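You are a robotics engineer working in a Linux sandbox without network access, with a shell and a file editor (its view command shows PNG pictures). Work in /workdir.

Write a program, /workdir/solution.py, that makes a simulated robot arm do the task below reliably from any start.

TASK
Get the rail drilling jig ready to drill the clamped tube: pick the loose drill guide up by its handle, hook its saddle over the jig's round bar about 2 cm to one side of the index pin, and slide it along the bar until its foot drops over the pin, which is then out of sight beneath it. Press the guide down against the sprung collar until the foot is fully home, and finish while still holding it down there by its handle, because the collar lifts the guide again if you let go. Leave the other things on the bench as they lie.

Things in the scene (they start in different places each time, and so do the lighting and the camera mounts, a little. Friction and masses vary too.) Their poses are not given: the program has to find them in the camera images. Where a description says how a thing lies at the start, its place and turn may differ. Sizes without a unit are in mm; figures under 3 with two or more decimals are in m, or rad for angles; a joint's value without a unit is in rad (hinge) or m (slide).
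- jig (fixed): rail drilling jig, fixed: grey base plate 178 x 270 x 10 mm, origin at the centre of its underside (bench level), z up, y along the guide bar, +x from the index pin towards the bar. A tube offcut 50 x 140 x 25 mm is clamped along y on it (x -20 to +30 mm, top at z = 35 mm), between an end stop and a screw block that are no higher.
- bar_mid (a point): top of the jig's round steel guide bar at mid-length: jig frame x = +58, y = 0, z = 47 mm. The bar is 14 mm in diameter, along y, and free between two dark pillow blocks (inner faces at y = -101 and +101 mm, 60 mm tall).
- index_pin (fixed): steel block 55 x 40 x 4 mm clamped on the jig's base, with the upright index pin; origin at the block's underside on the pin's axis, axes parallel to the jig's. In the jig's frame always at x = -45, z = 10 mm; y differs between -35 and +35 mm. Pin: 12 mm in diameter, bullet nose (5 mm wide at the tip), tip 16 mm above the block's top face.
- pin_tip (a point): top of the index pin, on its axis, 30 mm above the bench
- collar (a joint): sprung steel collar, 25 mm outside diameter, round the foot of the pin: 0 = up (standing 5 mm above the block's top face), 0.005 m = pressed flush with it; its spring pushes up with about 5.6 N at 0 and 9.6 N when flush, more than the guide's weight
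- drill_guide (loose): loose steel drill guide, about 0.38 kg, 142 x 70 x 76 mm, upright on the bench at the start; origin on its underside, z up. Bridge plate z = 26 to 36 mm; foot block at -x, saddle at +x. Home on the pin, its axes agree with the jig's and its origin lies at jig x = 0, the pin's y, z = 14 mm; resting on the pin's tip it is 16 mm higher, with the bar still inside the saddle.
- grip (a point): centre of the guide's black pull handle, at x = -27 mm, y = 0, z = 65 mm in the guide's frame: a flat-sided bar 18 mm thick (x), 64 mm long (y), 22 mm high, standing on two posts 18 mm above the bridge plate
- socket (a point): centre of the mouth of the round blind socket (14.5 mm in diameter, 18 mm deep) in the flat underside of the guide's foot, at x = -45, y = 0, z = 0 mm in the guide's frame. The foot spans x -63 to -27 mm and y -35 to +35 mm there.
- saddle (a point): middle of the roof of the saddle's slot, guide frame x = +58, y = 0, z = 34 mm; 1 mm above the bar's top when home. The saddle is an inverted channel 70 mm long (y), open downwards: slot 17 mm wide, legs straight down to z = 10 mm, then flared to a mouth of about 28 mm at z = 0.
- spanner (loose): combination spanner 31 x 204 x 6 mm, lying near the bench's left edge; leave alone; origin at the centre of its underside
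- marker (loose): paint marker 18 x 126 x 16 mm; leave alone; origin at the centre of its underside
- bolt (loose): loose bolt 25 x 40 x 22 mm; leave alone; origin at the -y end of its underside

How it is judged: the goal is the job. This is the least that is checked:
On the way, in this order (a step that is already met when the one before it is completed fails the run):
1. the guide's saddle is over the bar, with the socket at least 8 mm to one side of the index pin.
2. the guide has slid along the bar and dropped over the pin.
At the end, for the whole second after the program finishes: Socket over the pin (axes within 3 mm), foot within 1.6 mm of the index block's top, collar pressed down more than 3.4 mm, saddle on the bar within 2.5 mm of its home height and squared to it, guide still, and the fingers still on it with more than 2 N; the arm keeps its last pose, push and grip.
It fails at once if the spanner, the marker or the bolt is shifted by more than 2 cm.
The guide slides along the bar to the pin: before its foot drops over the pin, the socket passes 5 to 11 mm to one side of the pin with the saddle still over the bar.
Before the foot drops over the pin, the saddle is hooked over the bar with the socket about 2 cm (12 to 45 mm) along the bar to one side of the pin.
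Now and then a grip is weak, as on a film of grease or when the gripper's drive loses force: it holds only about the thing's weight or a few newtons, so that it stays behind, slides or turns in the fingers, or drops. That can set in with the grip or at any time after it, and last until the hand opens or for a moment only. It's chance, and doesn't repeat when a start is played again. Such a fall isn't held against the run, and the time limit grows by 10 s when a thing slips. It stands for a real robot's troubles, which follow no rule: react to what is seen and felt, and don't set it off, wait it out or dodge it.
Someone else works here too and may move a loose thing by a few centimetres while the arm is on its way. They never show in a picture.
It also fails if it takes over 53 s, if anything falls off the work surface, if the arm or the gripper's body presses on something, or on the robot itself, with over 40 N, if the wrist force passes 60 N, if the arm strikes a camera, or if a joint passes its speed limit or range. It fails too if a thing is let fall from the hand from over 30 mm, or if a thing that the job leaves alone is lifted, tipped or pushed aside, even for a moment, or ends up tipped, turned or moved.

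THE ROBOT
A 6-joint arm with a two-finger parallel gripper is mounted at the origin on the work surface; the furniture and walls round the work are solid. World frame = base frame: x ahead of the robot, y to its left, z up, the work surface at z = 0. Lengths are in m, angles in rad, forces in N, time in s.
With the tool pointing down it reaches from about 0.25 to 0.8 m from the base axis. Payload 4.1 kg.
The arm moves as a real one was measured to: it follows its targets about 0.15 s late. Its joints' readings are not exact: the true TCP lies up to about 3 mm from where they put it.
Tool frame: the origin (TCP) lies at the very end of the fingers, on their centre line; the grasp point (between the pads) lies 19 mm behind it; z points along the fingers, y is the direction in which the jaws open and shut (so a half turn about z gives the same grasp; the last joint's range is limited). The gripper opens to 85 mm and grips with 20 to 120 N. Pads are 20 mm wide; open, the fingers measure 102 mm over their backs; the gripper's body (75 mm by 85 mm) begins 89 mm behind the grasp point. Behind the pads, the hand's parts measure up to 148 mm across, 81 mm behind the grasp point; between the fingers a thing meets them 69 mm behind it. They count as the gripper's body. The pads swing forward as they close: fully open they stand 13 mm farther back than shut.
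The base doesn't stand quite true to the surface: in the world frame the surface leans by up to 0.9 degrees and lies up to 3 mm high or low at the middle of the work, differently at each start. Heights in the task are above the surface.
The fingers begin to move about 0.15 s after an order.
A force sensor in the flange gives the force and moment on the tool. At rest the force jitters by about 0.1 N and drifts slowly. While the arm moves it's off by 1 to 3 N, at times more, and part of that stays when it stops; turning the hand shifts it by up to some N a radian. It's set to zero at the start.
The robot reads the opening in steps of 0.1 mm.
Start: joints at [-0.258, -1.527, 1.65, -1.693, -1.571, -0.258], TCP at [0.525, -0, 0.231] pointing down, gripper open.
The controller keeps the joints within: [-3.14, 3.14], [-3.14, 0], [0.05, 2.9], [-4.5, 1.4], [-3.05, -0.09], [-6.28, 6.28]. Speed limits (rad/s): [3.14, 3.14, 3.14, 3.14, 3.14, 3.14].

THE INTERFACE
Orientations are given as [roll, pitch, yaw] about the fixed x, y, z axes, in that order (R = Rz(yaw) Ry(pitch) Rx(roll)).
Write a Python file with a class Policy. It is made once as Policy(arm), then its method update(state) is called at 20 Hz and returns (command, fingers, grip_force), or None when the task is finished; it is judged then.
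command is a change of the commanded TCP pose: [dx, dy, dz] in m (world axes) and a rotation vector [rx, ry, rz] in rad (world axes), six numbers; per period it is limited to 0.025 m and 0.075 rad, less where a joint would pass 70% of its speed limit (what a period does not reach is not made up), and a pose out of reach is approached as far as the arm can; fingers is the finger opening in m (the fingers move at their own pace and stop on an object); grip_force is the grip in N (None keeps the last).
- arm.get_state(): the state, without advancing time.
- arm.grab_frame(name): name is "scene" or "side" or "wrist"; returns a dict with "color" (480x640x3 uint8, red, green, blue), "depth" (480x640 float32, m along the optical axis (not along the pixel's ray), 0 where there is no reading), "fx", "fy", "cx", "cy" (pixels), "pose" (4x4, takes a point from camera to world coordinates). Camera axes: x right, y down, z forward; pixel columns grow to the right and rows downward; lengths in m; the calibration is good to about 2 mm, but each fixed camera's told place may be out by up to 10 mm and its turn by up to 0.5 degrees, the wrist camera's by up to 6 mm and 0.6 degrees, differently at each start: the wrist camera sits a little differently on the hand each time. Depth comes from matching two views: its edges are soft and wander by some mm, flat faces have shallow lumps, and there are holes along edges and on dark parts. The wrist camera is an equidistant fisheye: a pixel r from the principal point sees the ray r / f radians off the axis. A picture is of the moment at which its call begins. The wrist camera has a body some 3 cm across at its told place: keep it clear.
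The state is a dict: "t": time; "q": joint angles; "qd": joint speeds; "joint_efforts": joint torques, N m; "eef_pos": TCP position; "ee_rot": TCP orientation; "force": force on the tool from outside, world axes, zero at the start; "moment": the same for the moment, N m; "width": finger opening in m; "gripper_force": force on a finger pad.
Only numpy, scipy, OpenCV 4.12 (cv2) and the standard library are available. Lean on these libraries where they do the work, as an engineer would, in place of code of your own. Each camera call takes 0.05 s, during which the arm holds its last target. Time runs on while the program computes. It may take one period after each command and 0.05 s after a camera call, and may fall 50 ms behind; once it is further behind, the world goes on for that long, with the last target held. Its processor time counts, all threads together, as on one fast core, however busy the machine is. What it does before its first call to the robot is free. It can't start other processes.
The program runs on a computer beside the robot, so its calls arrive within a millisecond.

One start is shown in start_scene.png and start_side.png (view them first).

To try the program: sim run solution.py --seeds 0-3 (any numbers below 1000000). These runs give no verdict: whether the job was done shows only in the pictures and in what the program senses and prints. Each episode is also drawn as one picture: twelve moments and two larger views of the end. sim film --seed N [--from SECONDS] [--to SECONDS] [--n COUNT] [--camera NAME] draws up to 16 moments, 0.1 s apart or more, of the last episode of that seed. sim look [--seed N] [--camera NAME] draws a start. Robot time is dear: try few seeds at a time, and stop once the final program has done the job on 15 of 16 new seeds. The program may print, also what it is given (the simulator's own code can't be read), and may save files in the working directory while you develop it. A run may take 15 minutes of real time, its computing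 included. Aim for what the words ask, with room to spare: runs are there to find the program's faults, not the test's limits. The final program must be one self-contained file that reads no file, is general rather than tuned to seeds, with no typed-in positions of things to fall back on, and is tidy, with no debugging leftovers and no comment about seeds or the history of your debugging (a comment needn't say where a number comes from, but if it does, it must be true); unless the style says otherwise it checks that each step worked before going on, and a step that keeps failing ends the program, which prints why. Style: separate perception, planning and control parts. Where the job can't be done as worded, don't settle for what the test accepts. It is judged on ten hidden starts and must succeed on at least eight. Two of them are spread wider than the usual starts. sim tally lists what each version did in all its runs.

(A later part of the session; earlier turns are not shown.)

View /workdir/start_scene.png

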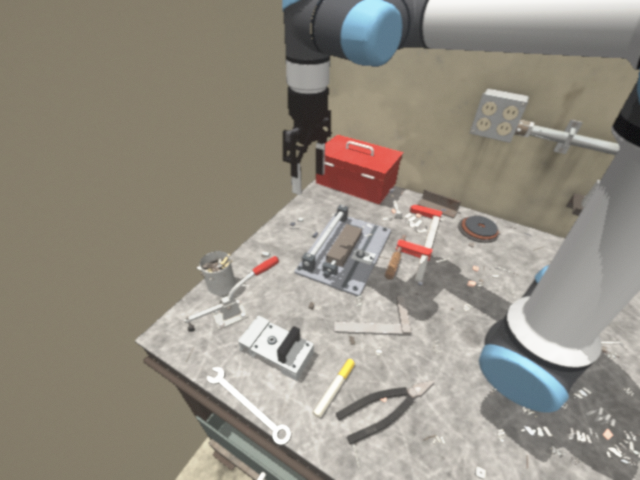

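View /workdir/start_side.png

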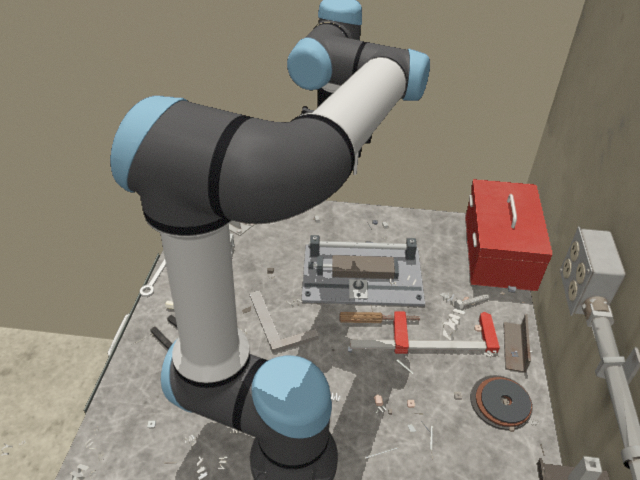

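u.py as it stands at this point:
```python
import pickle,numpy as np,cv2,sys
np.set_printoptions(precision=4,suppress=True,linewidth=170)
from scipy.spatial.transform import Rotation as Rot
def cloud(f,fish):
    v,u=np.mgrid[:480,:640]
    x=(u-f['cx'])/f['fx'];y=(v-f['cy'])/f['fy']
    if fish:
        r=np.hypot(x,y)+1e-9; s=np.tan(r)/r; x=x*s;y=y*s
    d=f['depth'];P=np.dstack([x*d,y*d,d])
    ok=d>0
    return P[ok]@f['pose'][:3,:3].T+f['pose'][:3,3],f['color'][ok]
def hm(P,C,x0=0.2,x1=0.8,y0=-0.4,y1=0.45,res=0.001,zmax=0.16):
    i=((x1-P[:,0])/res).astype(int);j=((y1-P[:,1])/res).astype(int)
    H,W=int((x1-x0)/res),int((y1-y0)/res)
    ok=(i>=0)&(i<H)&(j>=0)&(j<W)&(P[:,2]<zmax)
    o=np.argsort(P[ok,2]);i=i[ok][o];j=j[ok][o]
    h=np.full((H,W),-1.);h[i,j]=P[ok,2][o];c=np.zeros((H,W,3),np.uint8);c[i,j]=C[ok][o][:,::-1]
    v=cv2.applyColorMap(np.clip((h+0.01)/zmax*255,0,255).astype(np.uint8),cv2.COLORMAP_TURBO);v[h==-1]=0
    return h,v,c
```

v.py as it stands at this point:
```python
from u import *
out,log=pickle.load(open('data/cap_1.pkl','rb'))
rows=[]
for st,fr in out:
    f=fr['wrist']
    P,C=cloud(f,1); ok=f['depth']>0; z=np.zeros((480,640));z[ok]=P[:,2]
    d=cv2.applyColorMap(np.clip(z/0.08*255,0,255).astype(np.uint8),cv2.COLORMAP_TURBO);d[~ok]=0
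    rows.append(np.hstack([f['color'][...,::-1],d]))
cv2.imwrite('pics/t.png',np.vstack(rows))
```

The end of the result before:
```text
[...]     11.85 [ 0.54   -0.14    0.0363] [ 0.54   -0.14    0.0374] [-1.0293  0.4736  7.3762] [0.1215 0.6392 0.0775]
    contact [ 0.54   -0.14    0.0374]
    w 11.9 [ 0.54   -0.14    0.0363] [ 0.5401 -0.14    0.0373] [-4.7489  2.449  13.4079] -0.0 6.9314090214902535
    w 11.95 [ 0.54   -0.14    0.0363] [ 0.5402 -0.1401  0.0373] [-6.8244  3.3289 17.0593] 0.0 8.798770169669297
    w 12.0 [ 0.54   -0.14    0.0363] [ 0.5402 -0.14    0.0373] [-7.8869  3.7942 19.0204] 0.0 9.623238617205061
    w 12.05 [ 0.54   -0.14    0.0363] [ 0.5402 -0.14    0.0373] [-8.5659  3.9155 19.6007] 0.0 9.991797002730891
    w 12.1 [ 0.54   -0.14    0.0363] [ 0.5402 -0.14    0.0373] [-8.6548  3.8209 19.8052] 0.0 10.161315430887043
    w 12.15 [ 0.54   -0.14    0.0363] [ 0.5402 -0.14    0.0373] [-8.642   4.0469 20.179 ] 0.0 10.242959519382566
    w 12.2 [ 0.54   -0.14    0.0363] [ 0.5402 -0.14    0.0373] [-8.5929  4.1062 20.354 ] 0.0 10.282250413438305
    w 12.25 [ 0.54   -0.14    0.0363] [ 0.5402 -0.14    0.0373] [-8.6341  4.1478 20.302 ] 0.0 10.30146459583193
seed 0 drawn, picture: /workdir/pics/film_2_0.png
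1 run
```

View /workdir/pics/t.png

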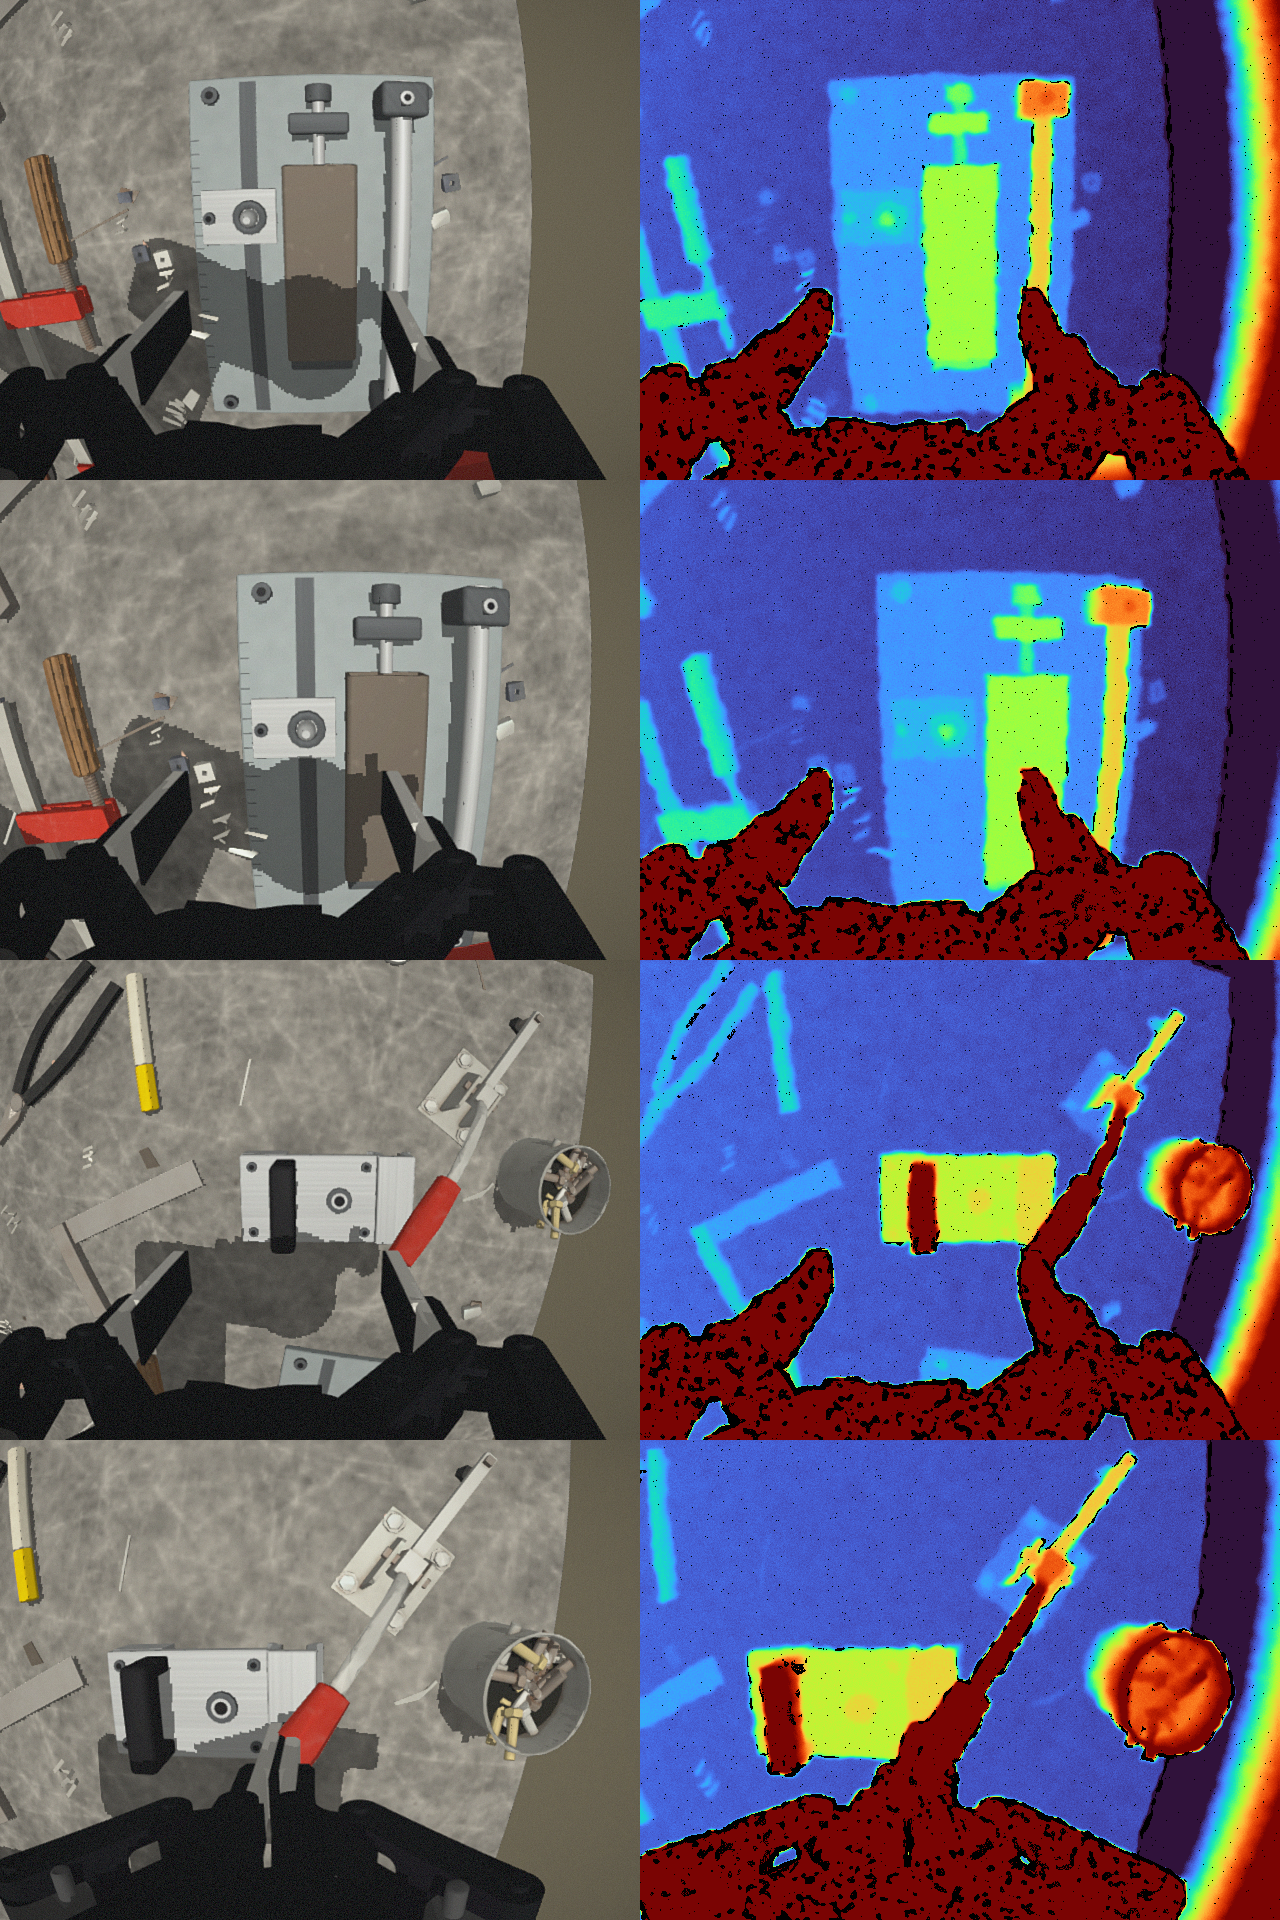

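```bash
cd /workdir; cat > v.py <<'E'
from u import *
import matplotlib
E
python3 v.py; cat > v.py <<'E'
from u import *
out,log=pickle.load(open('data/cap_1.pkl','rb'))
def plane(P):
    m=np.abs(P[:,2])<0.015
    for tol in (0.006,0.003,0.002,0.002):
        A=np.c_[P[:,:2],np.ones(len(P))];c=np.linalg.lstsq(A[m],P[m,2],rcond=None)[0];m=np.abs(A@c-P[:,2])<tol
    return c,(A@c-P[:,2])[m].std()
def ortho(f,c,o,yaw,z,ext,s=5):
    xs=np.arange(-ext[0],ext[0],1/s)/1e3;ys=np.arange(ext[1],-ext[1],-1/s)/1e3
    X,Y=np.meshgrid(xs,ys);W=np.dstack([o[0]+X*np.cos(yaw)-Y*np.sin(yaw),o[1]+X*np.sin(yaw)+Y*np.cos(yaw),X*0]);W[...,2]=W[...,0]*c[0]+W[...,1]*c[1]+c[2]+z
    Q=(W-f['pose'][:3,3])@f['pose'][:3,:3];r=np.hypot(Q[...,0],Q[...,1]);th=np.arctan2(r,Q[...,2])
    u=(f['cx']+f['fx']*th*Q[...,0]/r).astype('f');v=(f['cy']+f['fy']*th*Q[...,1]/r).astype('f')
    P,C=cloud(f,1);ok=f['depth']>0;h=np.full((480,640),np.nan,'f');h[ok]=P[:,2]-P[:,0]*c[0]-P[:,1]*c[1]-c[2]
    im=cv2.remap(f['color'][...,::-1].copy(),u,v,1);H=cv2.remap(h,u,v,0)
    hv=cv2.applyColorMap(np.clip(np.nan_to_num((H-z)/0.024+.5)*255,0,255).astype('u1'),cv2.COLORMAP_TURBO)
    for I in(im,hv):
        for k in range(-200,200,10):
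            x=int((k+ext[0])*s);y=int((ext[1]-k)*s)
            cv2.line(I,(x,0),(x,12),(0,0,255));cv2.putText(I,str(k),(x-8,25),0,.35,(0,255,255));cv2.line(I,(0,y),(12,y),(0,0,255));cv2.putText(I,str(k),(14,y+3),0,.35,(0,255,255))
    return np.hstack([im,hv]),H
for st,fr in out: print(plane(cloud(fr['wrist'],1)[0]))
f=out[2][1]['wrist'];c,_=plane(cloud(f,1)[0])
a,H=ortho(f,c,(0.480,0.142),0.14,0.036,(95,55))
print(np.round(np.nanmedian(H[250:300,::10],0)*1e3,1))
f=out[0][1]['wrist'];c,_=plane(cloud(f,1)[0])
b,H=ortho(f,c,(0.535,-0.14),-0.07,0.035,(95,145))
cv2.imwrite('pics/t.png',np.vstack([a,b]))
E
python3 v.py
```

View /workdir/pics/t.png

```text
(array([-0.0105,  0.0006,  0.011 ]), np.float64(0.0007767733049377983))
(array([-0.0105,  0.001 ,  0.0106]), np.float64(0.0007508497490419624))
(array([-0.0078, -0.0001,  0.0113]), np.float64(0.0007987657143745018))
(array([-0.0075, -0.0001,  0.0116]), np.float64(0.0007463328658070583))
[ -0.5  -0.1   0.1   0.3  -0.2  -0.5  -0.   -0.6  -0.4  -0.2  -0.4  -0.3  -0.7  -0.1   2.7  22.1  34.2  35.9  35.8  36.   36.3  36.4  36.1  36.1  35.8  41.8  63.6  74.8
  75.4  75.6  75.3  75.5  75.2  75.2  74.9  73.2  58.7  44.4  37.1  35.5  35.8  36.   35.8  35.7  35.5  35.7  35.7  35.8  35.9  37.   40.1  40.8  40.8  41.1  41.3  41.4
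  41.1  40.3  37.2  36.2  36.   36.   35.9  35.9  35.8  35.7  35.6  36.3  38.6  41.3  41.3  41.5  41.7  41.8  42.1  42.3  41.9  42.2  41.8  41.4  41.5  40.3  34.9  13.1
   4.1   2.4  16.8  85.4 103.5 108.8 114.1 114.8 115.7 115.9 116.7]
Traceback (most recent call last):
  File "/workdir/v.py", line 2, in <module>
    import matplotlib
ModuleNotFoundError: No module named 'matplotlib'
```

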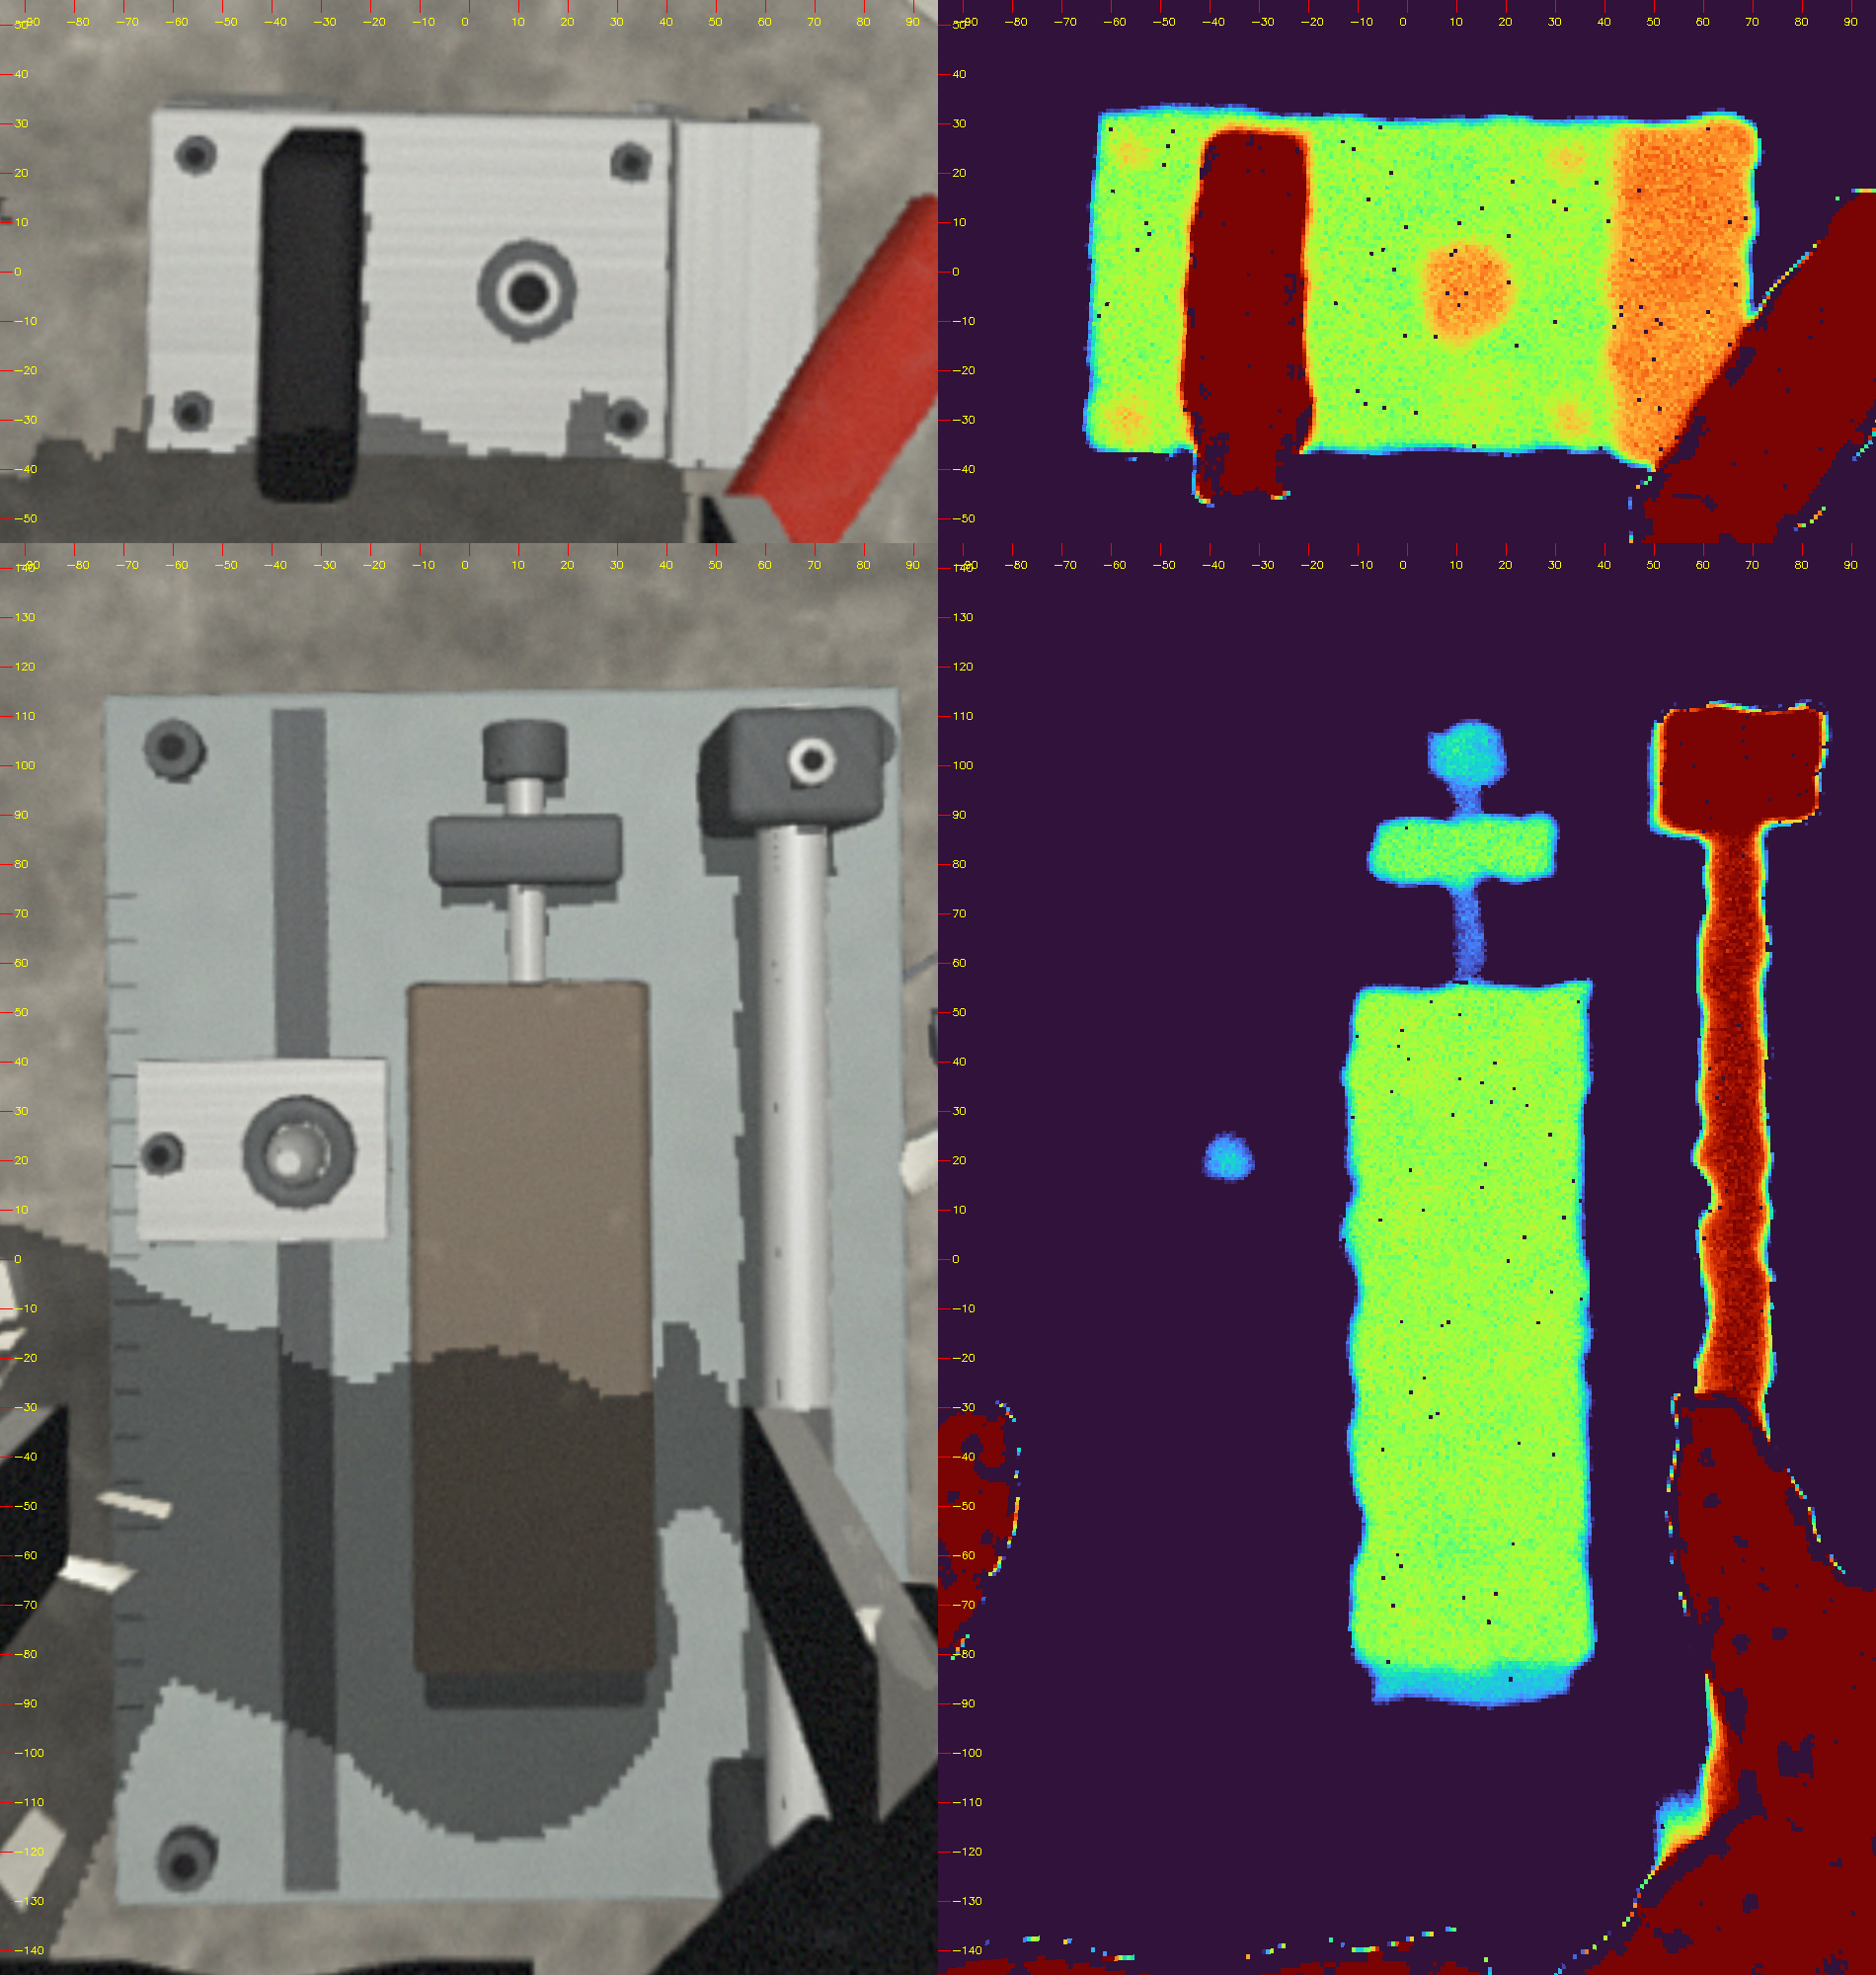

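```bash
cd /workdir; cat > solution.py <<'E'
"""Hook the drill guide on the rail jig, slide it over the index pin and hold it home.

Parts: geometry and part models, perception, planning, control, and the job's sequence.
Poses are 4x4 matrices. Models are written in mm; everything else is in m, rad, N and s.
"""
import cv2
import numpy as np
from scipy.ndimage import uniform_filter1d
from scipy.spatial.transform import Rotation

cv2.setNumThreads(1)

MM = 1e-3
PERIOD = 0.05
UP = np.array([0.0, 0.0, 1.0])


class StepFailed(Exception):
    """A step did not work; the job can be taken up again from a fresh grasp."""


class GiveUp(Exception):
    """The job cannot go on."""


# ------------------------------------------------------------------ geometry

def make_pose(position=(0, 0, 0), rotvec=(0, 0, 0)):
    pose = np.eye(4)
    pose[:3, :3] = Rotation.from_rotvec(rotvec).as_matrix()
    pose[:3, 3] = position
    return pose


def inverse(pose):
    return np.linalg.inv(pose)


def apply(pose, points):
    return np.asarray(points) @ pose[:3, :3].T + pose[:3, 3]


def shifted(pose, offset):
    moved = pose.copy()
    moved[:3, 3] += offset
    return moved


def turn_between(a, b):
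    """Rotation vector, in the parent's axes, that takes orientation a to b."""
    return Rotation.from_matrix(b[:3, :3] @ a[:3, :3].T).as_rotvec()


def difference(a, b, point=(0, 0, 0)):
    """How far a point of a body moves, and how far the body turns, from pose a to b."""
    return np.linalg.norm(apply(a, point) - apply(b, point)), np.linalg.norm(turn_between(a, b))


def tilt(pose):
    return np.arccos(np.clip(pose[2, 2], -1, 1))


def plane_pose(point, normal):
    """A frame at the point whose z axis is the normal, turned no more than it has to be."""
    turn = Rotation.align_vectors([normal], [UP])[0]
    return make_pose(point, turn.as_rotvec())


def patch(x0, x1, y0, y1, z, step=4):
    """Points covering a level rectangle given in mm."""
    x, y = np.meshgrid(np.linspace(x0, x1, int((x1 - x0) / step) + 1),
                       np.linspace(y0, y1, int((y1 - y0) / step) + 1))
    return np.c_[x.ravel(), y.ravel(), np.full(x.size, z)] * MM


def top_height(boxes, x, y, margin=0.0):
    """Height at (x, y) of boxes (x0, x1, y0, y1, top) in mm, each widened by the margin."""
    height = np.zeros(np.shape(x))
    for x0, x1, y0, y1, top in np.array(boxes) * MM:
        inside = (x > x0 - margin) & (x < x1 + margin) & (y > y0 - margin) & (y < y1 + margin)
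        height = np.where(inside, np.maximum(height, top), height)
    return height


# ------------------------------------------------------------------ part models

CELL = 4 * MM


class Model:
    """A part as seen from above.

    boxes: its coarse shape, (x0, x1, y0, y1, top), for the search in a height map.
    faces: level rectangles (x0, x1, y0, y1, z) that fix its height and tilt.
    edges: (x0, y0, x1, y1, top, rim, foot), running anticlockwise round the material.
        top is the height just inside, rim that of the outline, foot that of the wall's end.
    """

    def __init__(self, boxes, faces, edges, tolerance, yaw_step):
        self.tolerance = tolerance * MM
        self.faces = np.vstack([patch(*face) for face in faces])
        rows = []
        for x0, y0, x1, y1, top, rim, foot in edges:
            length = np.hypot(x1 - x0, y1 - y0)
            for s in np.linspace(0, 1, int(length / 3) + 1):
                rows.append([x0 + s * (x1 - x0), y0 + s * (y1 - y0), rim, top, foot,
                             (y1 - y0) / length, (x0 - x1) / length, 0])
        rows = np.array(rows)
        self.rim, self.top, self.foot = rows[:, :3] * MM, rows[:, 3] * MM, rows[:, 4] * MM
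        self.normal = rows[:, 5:]
        self.levels = sorted({box[4] * MM for box in boxes})
        radius = max(np.hypot(max(-b[0], b[1]), max(-b[2], b[3])) for b in boxes) * MM
        self.half = int(radius / CELL) + 3
        self.templates = [(yaw, self._template(boxes, yaw))
                          for yaw in np.radians(np.arange(-180, 180, yaw_step))]

    def _template(self, boxes, yaw):
        """One mask for each level and one for the free border, all of equal weight."""
        x, y = np.mgrid[-self.half:self.half + 1, -self.half:self.half + 1] * CELL
        x, y = np.cos(yaw) * x + np.sin(yaw) * y, np.cos(yaw) * y - np.sin(yaw) * x
        height = top_height(boxes, x, y)
        masks = [np.isclose(height, level) for level in self.levels]
        masks.append((top_height(boxes, x, y, 14 * MM) > 0) & (top_height(boxes, x, y, 4 * MM) == 0))
        return np.dstack([mask / mask.sum() / len(masks) for mask in masks]).astype(np.float32)


GUIDE = Model(
    boxes=[(-63, 73, -35, 35, 38), (-36, -18, -32, 32, 74)],
    faces=[(-58, -42, -19, 19, 36), (-12, 0, -30, 30, 36), (3, 25, 15, 30, 36),
           (3, 25, -30, -15, 36), (28, 39, -18, 18, 36), (49, 67, -30, 30, 42),
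           (-29, -25, -22, 22, 76)],
    edges=[(-63, 30, -63, -30, 36, 36, 0), (72.5, -30, 72.5, 30, 42, 42, 10),
           (-58, -35, -44, -35, 36, 36, 0), (-10, -35, 38, -35, 36, 36, 26),
           (49, -35, 67, -35, 42, 42, 34), (67, 35, 49, 35, 42, 42, 34),
           (38, 35, -10, 35, 36, 36, 26), (-44, 35, -58, 35, 36, 36, 0)],
    tolerance=8, yaw_step=8)
BRIDGE_TOP = 36 * MM
GRIP = np.array([-27, 0, 65]) * MM
SOCKET = np.array([-45, 0, 0]) * MM
SADDLE = np.array([58, 0, 34]) * MM
GUIDE_UNDERSIDE = np.vstack([
    patch(-63, -27, -35, 35, 0), patch(-27, 43, -35, 35, 26), patch(37, 44, -35, 35, 0),
    patch(72, 79, -35, 35, 0), patch(49, 49, -35, 35, 10), patch(67, 67, -35, 35, 10),
    patch(50, 66, -35, 35, 34)])

JIG = Model(
    boxes=[(-89, 89, -135, 135, 10), (-20, 30, -70, 70, 35), (51, 65, -101, 101, 46)],
    faces=[(-82, -60, 62, 108, 10), (-82, -60, -108, -62, 10), (-54, -28, 62, 128, 10),
           (-54, -28, -128, -62, 10), (76, 83, -90, 90, 10), (-14, 24, -64, 64, 35)],
    edges=[(-20, 64, -20, -64, 35, 34, 10), (30, -64, 30, 64, 35, 34, 10),
           (24, 70, 13, 70, 35, 35, 10), (-3, 70, -14, 70, 35, 35, 10),
           (51, 90, 51, -90, 45, 40, 40), (65, -90, 65, 90, 45, 40, 40),
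           (-89, 110, -89, -110, 10, 10, 0), (89, -90, 89, 90, 10, 10, 0),
           (30, 135, -66, 135, 10, 10, 0), (-66, -135, 30, -135, 10, 10, 0)],
    tolerance=5, yaw_step=5)
JIG_SOLIDS = [(-89, 89, -135, 135, 10), (-20, 30, -80, 130, 35), (51, 65, -101, 101, 47),
              (43, 73, 101, 125, 64), (43, 73, -125, -101, 64)]
BAR_TOP = np.array([58, 47]) * MM      # x and z in the jig's frame
PIN_X = -45 * MM
PIN_RANGE = 35 * MM
PIN_TIP_Z = 30 * MM
COLLAR_Z = 19 * MM
COLLAR_RADIUS = 12.5 * MM
HOME_Z = 14 * MM


# ------------------------------------------------------------------ perception

class View:
    """One colour and depth picture, with small holes in the depth filled."""

    def __init__(self, frame, fisheye):
        self.fisheye = fisheye
        self.colour = frame["color"]
        self.pose = np.array(frame["pose"])
        self.focal = np.array([frame["fx"], frame["fy"]])
        self.centre = np.array([frame["cx"], frame["cy"]])
        depth = np.asarray(frame["depth"], np.float32)
        share = cv2.blur((depth > 0).astype(np.float32), (5, 5))
        fill = cv2.blur(depth, (5, 5)) / np.maximum(share, 1e-3)
        self.depth = np.where(depth > 0, depth, np.where(share > 0.15, fill, np.float32("nan")))
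        self._cloud = None

    def cloud(self):
        """World points, without those that smear across a jump in depth."""
        if self._cloud is None:
            step = 2 if self.fisheye else 1
            depth = self.depth[::step, ::step]
            rows, cols = np.nonzero(np.hypot(*np.gradient(depth)) < 0.012)
            ray = (np.c_[cols, rows] * step - self.centre) / self.focal
            if self.fisheye:
                angle = np.hypot(*ray.T)[:, None] + 1e-9
                ray *= np.tan(angle) / angle
            self._cloud = apply(self.pose, np.c_[ray, np.ones(len(ray))] * depth[rows, cols, None])
        return self._cloud

    def sample(self, image, frame, points):
        """An image's values where points (..., 3) of a frame appear, and the points' depths."""
        local = apply(inverse(self.pose) @ frame, points)
        ray = local[..., :2] / local[..., 2:]
        if self.fisheye:
            radius = np.linalg.norm(ray, axis=-1, keepdims=True) + 1e-9
            ray = ray * np.arctan(radius) / radius
        pixels = (ray * self.focal + self.centre).astype(np.float32)
        values = cv2.remap(image, pixels.reshape(len(pixels), -1, 2), None, cv2.INTER_LINEAR,
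                           borderValue=float("nan"))
        return values.reshape(local.shape[:-1]), local[..., 2]

    def eye(self, frame):
        return apply(inverse(frame), self.pose[:3, 3])

    def probe(self, frame, points):
        """The surface seen on the rays through points of a frame, in that frame."""
        measured, expected = self.sample(self.depth, frame, points)
        eye = self.eye(frame)
        return eye + (points - eye) * (measured / expected)[..., None]


def fit_plane(points):
    centre = points.mean(axis=0)
    normal = np.linalg.eigh(np.cov((points - centre).T))[1][:, 0]
    return centre, normal * np.sign(normal[2])


def find_bench(view):
    """The work surface as this view sees it: a frame on it near the world's origin."""
    points = view.cloud()[::7]
    reach = np.hypot(points[:, 0], points[:, 1])
    points = points[(np.abs(points[:, 2]) < 0.03) & (reach > 0.2) & (reach < 0.8)]
    if len(points) < 200:
        return np.eye(4)
    centre, normal = UP * np.percentile(points[:, 2], 35), UP
    for band in (8, 5, 4, 3, 2.5):
        centre, normal = fit_plane(points[np.abs((points - centre) @ normal) < band * MM])
    return plane_pose(normal * (centre @ normal), normal)


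def search(points, model, ground, centre, span):
    """Match a part standing on the ground plane within span of centre. Returns pose, score."""
    local = apply(inverse(ground), points)
    size = 2 * (int(span / CELL) + model.half) + 1
    corner = apply(inverse(ground), centre)[:2] - (size // 2) * CELL
    cells = np.rint((local[:, :2] - corner) / CELL).astype(int)
    keep = ((cells >= 0) & (cells < size)).all(axis=1) & (local[:, 2] < model.levels[-1] + 0.02)
    height = np.full((size, size), -np.inf)
    np.maximum.at(height, tuple(cells[keep].T), local[keep, 2])

    # What is higher than the model may only be hiding it; what is lower contradicts it.
    layers = [np.select([height < level - model.tolerance, height < level + model.tolerance],
                        [-1, 1], -0.3) for level in model.levels]
    layers.append(np.where(height < model.levels[0] - model.tolerance, 1, -1))
    evidence = (np.dstack(layers) * np.isfinite(height)[..., None]).astype(np.float32)

    best_pose, best_score = None, -np.inf
    for yaw, template in model.templates:
        _, score, _, (col, row) = cv2.minMaxLoc(cv2.matchTemplate(evidence, template, cv2.TM_CCORR))
        if score > best_score:
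            x, y = corner + (np.array([row, col]) + model.half) * CELL
            best_pose, best_score = ground @ make_pose((x, y, 0), UP * yaw), score
    return best_pose, best_score


def edge_offsets(view, model, pose, reach):
    """How far outside each point of the model's outline the seen edge lies (NaN if unseen)."""
    step, inner, outer = 0.5 * MM, 7, 9
    count = int(reach / step)
    along = np.arange(-count - inner, count + outer + 1) * step
    lines = model.rim[:, None] + along[:, None] * model.normal[:, None]
    height = view.probe(pose, lines)[..., 2] - model.top[:, None]

    # The step down from the top face that is nearest to where the model has it.
    index = np.arange(inner, len(along) - outer)
    drops = ((height[:, index] >= -4 * MM) & (height[:, index + 1] < -4 * MM)
             & (np.abs(height[:, index - inner]) < 4 * MM) & (height[:, index + outer] < -7 * MM))
    start = index[np.argmin(np.where(drops, np.abs(along[index]), np.inf), axis=1)]

    # The depth is blurred, so the true edge lies half way down the step.
    window = np.take_along_axis(height, start[:, None] + np.arange(-inner, outer + 1), axis=1)
    level = window[:, -1] / 2
    below = np.maximum(np.argmax(window < level[:, None], axis=1), 1)
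    rows = np.arange(len(window))
    before, after = window[rows, below - 1], window[rows, below]
    offset = along[start] + (below - 1 - inner + (before - level) / (before - after + 1e-9)) * step

    # Where the camera sees the wall under the edge, that level is on the wall.
    to_eye = view.eye(pose) - model.rim
    lean = np.maximum(np.sum(to_eye * model.normal, axis=1), 0) / to_eye[:, 2]
    offset -= lean * np.maximum(model.rim[:, 2] - np.maximum(model.top + level, model.foot), 0)
    return np.where(drops.any(axis=1), offset, np.nan)


def refine(view, model, pose):
    """Fit all six freedoms to the faces and edges. Returns None if the picture disagrees."""
    points = np.vstack([model.faces, model.rim])
    normals = np.vstack([np.tile(UP, (len(model.faces), 1)), model.normal])
    lever = 0.05
    jacobian = np.c_[normals, np.cross(points, normals) / lever]
    for reach in np.array([12, 12, 8, 5, 4]) * MM:
        rise = view.probe(pose, model.faces)[:, 2] - model.faces[:, 2]
        offset = edge_offsets(view, model, pose, reach)
        error = np.r_[rise, offset]
        used = np.abs(error) < reach
        rows, error, change = jacobian[used], error[used], np.zeros(6)
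        for scale in (reach / 2, reach / 4, reach / 4):
            weighted = rows.T / (1 + ((error - rows @ change) / scale) ** 2)
            change = np.linalg.solve(weighted @ rows + 0.05 * np.eye(6), weighted @ error)
        pose = pose @ make_pose(change[:3], change[3:] / lever)
    agree = np.abs(offset) < 2.5 * MM
    edges_seen = np.abs(model.normal[agree, :2]).sum(axis=0).min() >= 6
    faces_seen = np.mean(np.abs(rise) < 2.5 * MM) > 0.3 and np.mean(rise < -6 * MM) < 0.05
    return pose if edges_seen and faces_seen else None


def find_pin(view, jig):
    """The pin's y in the jig's frame: its bump in the depth, then the collar's dark outline."""
    ys = np.arange(-PIN_RANGE - 10 * MM, PIN_RANGE + 10 * MM, 0.25 * MM)
    axes = np.c_[np.full(len(ys), PIN_X), ys, np.zeros(len(ys))][:, None]
    bump = view.probe(jig, axes + patch(-4, 4, -4, 4, 25, 2))[..., 2]
    bump = np.where(bump < PIN_TIP_Z + 6 * MM, bump, HOME_Z).mean(axis=1)
    if bump.max() < COLLAR_Z:
        return None
    rough = ys[np.argmax(bump)]

    shade = np.log(cv2.cvtColor(view.colour, cv2.COLOR_RGB2GRAY).astype(np.float32) + 8)
    angles = np.linspace(0, 2 * np.pi, 48, endpoint=False)
    ring = np.c_[np.cos(angles), np.sin(angles), np.zeros(len(angles))]
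    centres = patch(-3, 3, -4, 4, 0, 0.25) + (PIN_X, rough, (HOME_Z + COLLAR_Z) / 2)
    inside, outside = (view.sample(shade, jig, centres[:, None] + ring * (COLLAR_RADIUS + side))[0]
                       for side in (-0.7 * MM, 0.7 * MM))
    contrast = np.clip(np.nan_to_num(outside - inside), -0.6, 0.6).mean(axis=1)
    return centres[np.argmax(contrast), 1] if contrast.max() > 0.1 else rough


def sloping_grounds(points, jig, centre):
    """Grounds on which a guide would stand if one of the flat faces near centre is its bridge."""
    local = apply(inverse(jig), points)
    loose = local[:, 2] > top_height(JIG_SOLIDS, local[:, 0], local[:, 1], 2 * MM) + 5 * MM
    near = np.linalg.norm((points - centre)[:, :2], axis=1) < 0.16
    points = points[loose & near & (local[:, 2] > 0.02) & (local[:, 2] < 0.11)][::2]
    random = np.random.default_rng(0)
    for _ in range(3):
        if len(points) < 150:
            return
        a, b, c = points[random.integers(len(points), size=(3, 300))]
        normals = np.cross(b - a, c - a)
        normals /= np.linalg.norm(normals, axis=1, keepdims=True) + 1e-12
        on_plane = np.abs(points @ normals.T - np.sum(a * normals, axis=1)) < 1.5 * MM
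        on_plane &= np.abs(normals[:, 2]) > 0.6
        best = on_plane[:, np.argmax(on_plane.sum(axis=0))]
        if best.sum() < 100:
            return
        middle, normal = fit_plane(points[best])
        yield plane_pose(middle - BRIDGE_TOP * normal, normal)
        points = points[~best]


def find_guide(view, jig, centre):
    """The guide near centre, upright on the bench or else leaning on something; or None."""
    def grounds():
        yield find_bench(view)
        yield from sloping_grounds(view.cloud(), jig, centre)

    for ground in grounds():
        pose, score = search(view.cloud(), GUIDE, ground, centre, 0.12)
        if score > 0.3:
            pose = refine(view, GUIDE, pose)
            if pose is not None:
                return pose
    return None


def spot(view, model):
    """Rough pose and score of a part anywhere within the arm's reach."""
    return search(view.cloud(), model, find_bench(view), (0.45, 0, 0), 0.36)
E
cat > t1.py <<'E'
from u import *
import solution as S,time
def show(T): return None if T is None else np.r_[T[:3,3]*1e3,np.degrees(Rot.from_matrix(T[:3,:3]).as_euler('xyz'))].round(2)
if __name__=='__main__':
  for fn in ('cap_0','cap_1'):
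    out,log=pickle.load(open(f'data/{fn}.pkl','rb'))
    for st,fr in out:
        for n,f in fr.items():
            t=time.process_time();v=S.View(f,n=='wrist');v.cloud();t0=time.process_time()-t
            for nm,m in(('jig',S.JIG),('guide',S.GUIDE)):
                t=time.process_time();p,s=S.spot(v,m);t1=time.process_time();r=S.refine(v,m,p);t2=time.process_time()
                pin=S.find_pin(v,r) if nm=='jig' and r is not None else None
                print(fn,n,nm,round(s,2),show(p),show(r),pin,'%.3f %.3f %.3f %.3f'%(t0,t1-t,t2-t1,time.process_time()-t2))
E
OMP_NUM_THREADS=1 OPENBLAS_NUM_THREADS=1 python3 t1.py
```

```text
cap_0 wrist jig 0.77 [ 538.02 -152.08    4.81    0.71    0.3    -5.  ] [ 537.73 -149.87    4.63    0.74    0.36   -3.3 ] 0.033500000000000064 0.016 0.513 0.012 0.007
cap_0 wrist guide 0.47 [470.03 139.9    8.83   0.75   0.18   4.  ] [470.05 141.75   8.78   0.53   0.54   7.99] None 0.016 0.199 0.004 0.000
cap_0 scene jig 0.24 [ 542.   -152.01   -0.63    0.84    0.29    0.  ] [ 534.17 -160.26   -2.07    1.49    0.81   -4.35] None 0.030 0.515 0.009 0.001
cap_0 scene guide 0.71 [474.02 139.96   4.02   0.86   0.23   4.  ] [471.87 137.68   2.64   1.21   0.08   5.79] None 0.030 0.212 0.003 0.000
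cap_0 side jig 0.18 [ 521.98 -147.97   -3.78    0.63    0.37    0.  ] [ 522.58 -150.29   -2.56    0.4    -1.84   -6.86] 0.03625000000000007 0.018 0.523 0.009 0.005
cap_0 side guide 0.5 [461.99 148.01  -0.14   0.66   0.33   4.  ] None None 0.018 0.205 0.003 0.000
cap_0 wrist jig 0.46 [ 538.01 -148.06    3.81    0.74    0.22   -5.  ] [ 539.47 -150.37    3.33    0.99    0.11   -3.85] 0.034250000000000065 0.006 0.502 0.011 0.007
cap_0 wrist guide 0.74 [474.02 143.91   7.83   0.76   0.1    4.  ] [474.17 142.99   7.49   0.55  -0.08   5.89] None 0.006 0.198 0.004 0.000
cap_0 scene jig 0.22 [ 546.   -160.01   -0.7     0.74    0.45  -10.  ] None None 0.019 0.494 0.009 0.000
cap_0 scene guide 0.74 [470.02 139.96   3.94   0.83   0.25   4.  ] [471.92 137.55   2.88   2.99   0.13   5.37] None 0.019 0.203 0.004 0.000
cap_0 side jig 0.18 [ 517.98 -147.96   -4.21    0.7     0.43    0.  ] None None 0.018 0.508 0.009 0.000
cap_0 side guide 0.48 [465.99 148.01  -0.22   0.72   0.38   4.  ] None None 0.018 0.206 0.003 0.000
cap_0 wrist jig 0.76 [ 538.03 -152.08    4.92    0.72    0.36   -5.  ] [ 536.78 -150.99    4.82    0.73    0.36   -3.55] 0.033500000000000064 0.007 0.501 0.012 0.007
cap_0 wrist guide 0.47 [466.04 139.89   9.12   0.79   0.14  12.  ] [470.54 144.82   8.94   1.04   0.2    8.02] None 0.007 0.198 0.004 0.000
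cap_0 scene jig 0.23 [ 542.   -152.01   -0.71    0.84    0.32    0.  ] None None 0.016 0.512 0.009 0.000
cap_0 scene guide 0.69 [474.02 135.96   3.88   0.86   0.26   4.  ] [471.86 137.6    3.3    1.45  -0.59   5.36] None 0.016 0.199 0.003 0.000
cap_0 side jig 0.11 [ 521.99 -143.98   -3.08    0.66    0.33   -5.  ] None None 0.015 0.521 0.009 0.000
cap_0 side guide 0.38 [466.   148.     0.68   0.7    0.22   4.  ] None None 0.015 0.207 0.003 0.000
cap_1 wrist jig 0.66 [ 542.06 -156.      5.21   -0.01    0.6    -5.  ] [ 541.33 -154.87    5.06    0.05    0.63   -3.43] 0.033750000000000065 0.006 0.510 0.013 0.007
cap_1 wrist guide 0.15 [ 382.07 -244.      6.82    0.32    0.51   28.  ] None None 0.006 0.195 0.004 0.000
cap_1 wrist jig 0.58 [ 542.06 -152.01    4.71    0.01    0.62   -5.  ] [ 541.27 -155.27    4.57    0.03    0.59   -3.62] 0.034500000000000065 0.006 0.504 0.012 0.006
cap_1 wrist guide 0.16 [ 542.06 -160.01    4.71    0.61   -0.08   92.  ] None None 0.006 0.188 0.004 0.000
cap_1 wrist jig 0.08 [554.06 -76.     6.96  -0.39   0.23 -60.  ] None None 0.005 0.508 0.012 0.000
cap_1 wrist guide 0.79 [478.06 140.     7.56   0.03   0.45   4.  ] [477.69 138.62   7.32   0.05   0.49   7.7 ] None 0.005 0.196 0.004 0.000
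cap_1 wrist jig 0.11 [494.06  72.     7.93   0.07   0.43  10.  ] None None 0.005 0.516 0.012 0.000
cap_1 wrist guide 0.71 [478.06 140.     8.04   0.02   0.43   4.  ] [479.38 138.65   7.85  -0.18   0.46   7.85] None 0.005 0.198 0.005 0.000
cap_1 scene jig 0.21 [ 542.   -152.01   -0.51    0.82    0.29    0.  ] None None 0.024 0.518 0.008 0.000
cap_1 scene guide 0.69 [470.02 139.96   4.03   0.84   0.23   4.  ] [472.08 136.9    2.88   1.61  -0.84   5.41] None 0.024 0.197 0.004 0.000
/workdir/solution.py:243: RuntimeWarning: invalid value encountered in cast
  cells = np.rint((local[:, :2] - corner) / CELL).astype(int)
```

```bash
cd /workdir; python3 - <<'E'
s=open('solution.py').read()
s=s.replace('''        self.colour = frame["color"]
''','''        self.shade = np.log(cv2.cvtColor(frame["color"], cv2.COLOR_RGB2GRAY).astype(np.float32) + 16)
''')
s=s.replace("np.nonzero(np.hypot(*np.gradient(depth)) < 0.012)","np.nonzero((np.hypot(*np.gradient(depth)) < 0.012) & (depth > 0))")
s=s.replace('''    shade = np.log(cv2.cvtColor(view.colour, cv2.COLOR_RGB2GRAY).astype(np.float32) + 8)
''','').replace("view.sample(shade,","view.sample(view.shade,")
a=s.index('def refine(');b=s.index('def find_pin')
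s=s[:a]+'''def sharp_offsets(view, model, pose, reach):
    """Like edge_offsets, but from the nearest strong change of brightness."""
    along = np.arange(-reach - 0.6 * MM, reach + 0.7 * MM, 0.2 * MM)
    shade = view.sample(view.shade, pose, model.rim[:, None] + along[:, None] * model.normal[:, None])[0]
    change = np.nan_to_num(np.abs(shade[:, 6:] - shade[:, :-6]))
    along = along[3:-3]
    best = np.argmax(change * np.exp(-0.5 * (along / reach) ** 2), axis=1)
    return np.where(change[np.arange(len(best)), best] > 0.1, along[best], np.nan)


def refine(view, model, pose, sharpen=True):
    """Fit all six freedoms to the faces and edges. Returns None if the picture disagrees."""
    normals = np.vstack([np.tile(UP, (len(model.faces), 1)), model.normal])
    lever = 0.05
    jacobian = np.c_[normals, np.cross(np.vstack([model.faces, model.rim]), normals) / lever]

    def improve(pose, offset, reach):
        rise = view.probe(pose, model.faces)[:, 2] - model.faces[:, 2]
        error = np.r_[rise, offset]
        used = np.abs(error) < reach
        rows, error, change = jacobian[used], error[used], np.zeros(6)
        for scale in (reach / 2, reach / 4, reach / 4):
            weighted = rows.T / (1 + ((error - rows @ change) / scale) ** 2)
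            change = np.linalg.solve(weighted @ rows + 0.05 * np.eye(6), weighted @ error)
        return pose @ make_pose(change[:3], change[3:] / lever), rise

    for reach in np.array([12, 12, 8, 5, 4]) * MM:
        offset = edge_offsets(view, model, pose, reach)
        pose, rise = improve(pose, offset, reach)
    agree = np.abs(offset) < 2.5 * MM
    edges_seen = np.abs(model.normal[agree, :2]).sum(axis=0).min() >= 6
    faces_seen = np.mean(np.abs(rise) < 2.5 * MM) > 0.3 and np.mean(rise < -6 * MM) < 0.05
    if not (edges_seen and faces_seen):
        return None
    for reach in np.array([2.4, 2, 1.6] if sharpen else []) * MM:
        sharp = np.where(agree, sharp_offsets(view, model, pose, reach), np.nan)
        pose, _ = improve(pose, sharp, reach)
    return pose


'''+s[b:]
open('solution.py','w').write(s)
E
cat > t1.py <<'E'
from u import *
import solution as S,time
def show(T): return None if T is None else np.r_[T[:3,3]*1e3,np.degrees(Rot.from_matrix(T[:3,:3]).as_euler('xyz'))].round(2)
if __name__=='__main__':
  for nm,m in(('jig',S.JIG),('guide',S.GUIDE)):
   for fn in ('cap_0','cap_1'):
    out,log=pickle.load(open(f'data/{fn}.pkl','rb'))
    for st,fr in out:
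        v=S.View(fr['wrist'],True);p,s=S.spot(v,m)
        if s<.3: continue
        r=S.refine(v,m,p,False);r2=S.refine(v,m,p)
        print(fn,nm,round(s,2),show(r),show(r2),S.find_pin(v,r2) if nm=='jig' else '')
        print('   ',np.round(np.nanmedian(np.abs(S.sharp_offsets(v,m,r2,.002)))*1e3,2), [np.round(np.nanmedian(S.sharp_offsets(v,m,r2,.002)[m.normal@n>.9])*1e3,2) for n in ([1,0,0],[-1,0,0],[0,1,0],[0,-1,0])])
E
OMP_NUM_THREADS=1 OPENBLAS_NUM_THREADS=1 python3 t1.py
```

```text
cap_0 jig 0.77 [ 537.73 -149.88    4.63    0.74    0.36   -3.3 ] [ 537.8  -151.01    4.64    0.74    0.33   -3.23] 0.034500000000000065
    0.6 [np.float64(-0.2), np.float64(0.0), np.float64(0.0), np.float64(-2.0)]
cap_0 jig 0.46 [ 539.46 -150.37    3.33    0.99    0.11   -3.85] [ 539.74 -149.48    3.39    0.98    0.13   -3.37] 0.033750000000000065
    0.4 [np.float64(-1.2), np.float64(-0.2), np.float64(0.0), np.float64(nan)]
cap_0 jig 0.76 [ 536.79 -151.      4.82    0.73    0.36   -3.55] [ 536.83 -151.42    4.81    0.73    0.38   -3.43] 0.034000000000000065
    0.6 [np.float64(-0.4), np.float64(-0.2), np.float64(-0.8), np.float64(-2.0)]
cap_1 jig 0.66 [ 541.33 -154.87    5.06    0.05    0.63   -3.43] [ 541.36 -156.      5.05    0.06    0.62   -3.29] 0.035000000000000066
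    0.4 [np.float64(-0.6), np.float64(-0.2), np.float64(0.0), np.float64(nan)]
cap_1 jig 0.58 [ 541.27 -155.27    4.57    0.03    0.59   -3.62] [ 540.9  -155.49    4.59    0.04    0.59   -3.46] 0.035000000000000066
    0.6 [np.float64(-0.2), np.float64(-0.6), np.float64(0.0), np.float64(-0.2)]
cap_0 guide 0.47 [470.05 141.75   8.78   0.52   0.54   7.99] [470.42 141.53   8.7    0.58   0.5    7.16] 
    0.2 [np.float64(0.0), np.float64(0.2), np.float64(-0.5), np.float64(0.0)]
cap_0 guide 0.74 [474.17 142.99   7.48   0.55  -0.07   5.89] [473.83 142.84   7.46   0.58  -0.13   7.06] 
    0.4 [np.float64(-1.0), np.float64(0.0), np.float64(-0.6), np.float64(0.0)]
cap_0 guide 0.47 [470.48 144.92   8.94   1.02   0.24   7.73] [470.72 144.95   8.98   1.05   0.27   6.47] 
    1.8 [np.float64(-1.7), np.float64(-0.1), np.float64(nan), np.float64(2.0)]
cap_1 guide 0.79 [477.69 138.62   7.32   0.05   0.49   7.7 ] [478.12 138.74   7.34   0.05   0.54   6.97] 
    0.4 [np.float64(-1.3), np.float64(-0.2), np.float64(-0.2), np.float64(-1.0)]
cap_1 guide 0.71 [479.34 138.66   7.86  -0.16   0.47   7.85] [479.49 138.85   7.9   -0.06   0.44   6.98] 
    0.2 [np.float64(-1.8), np.float64(0.0), np.float64(-0.2), np.float64(-0.8)]
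/workdir/t1.py:13: RuntimeWarning: All-NaN slice encountered
  print('   ',np.round(np.nanmedian(np.abs(S.sharp_offsets(v,m,r2,.002)))*1e3,2), [np.round(np.nanmedian(S.sharp_offsets(v,m,r2,.002)[m.normal@n>.9])*1e3,2) for n in ([1,0,0],[-1,0,0],[0,1,0],[0,-1,0])])
```

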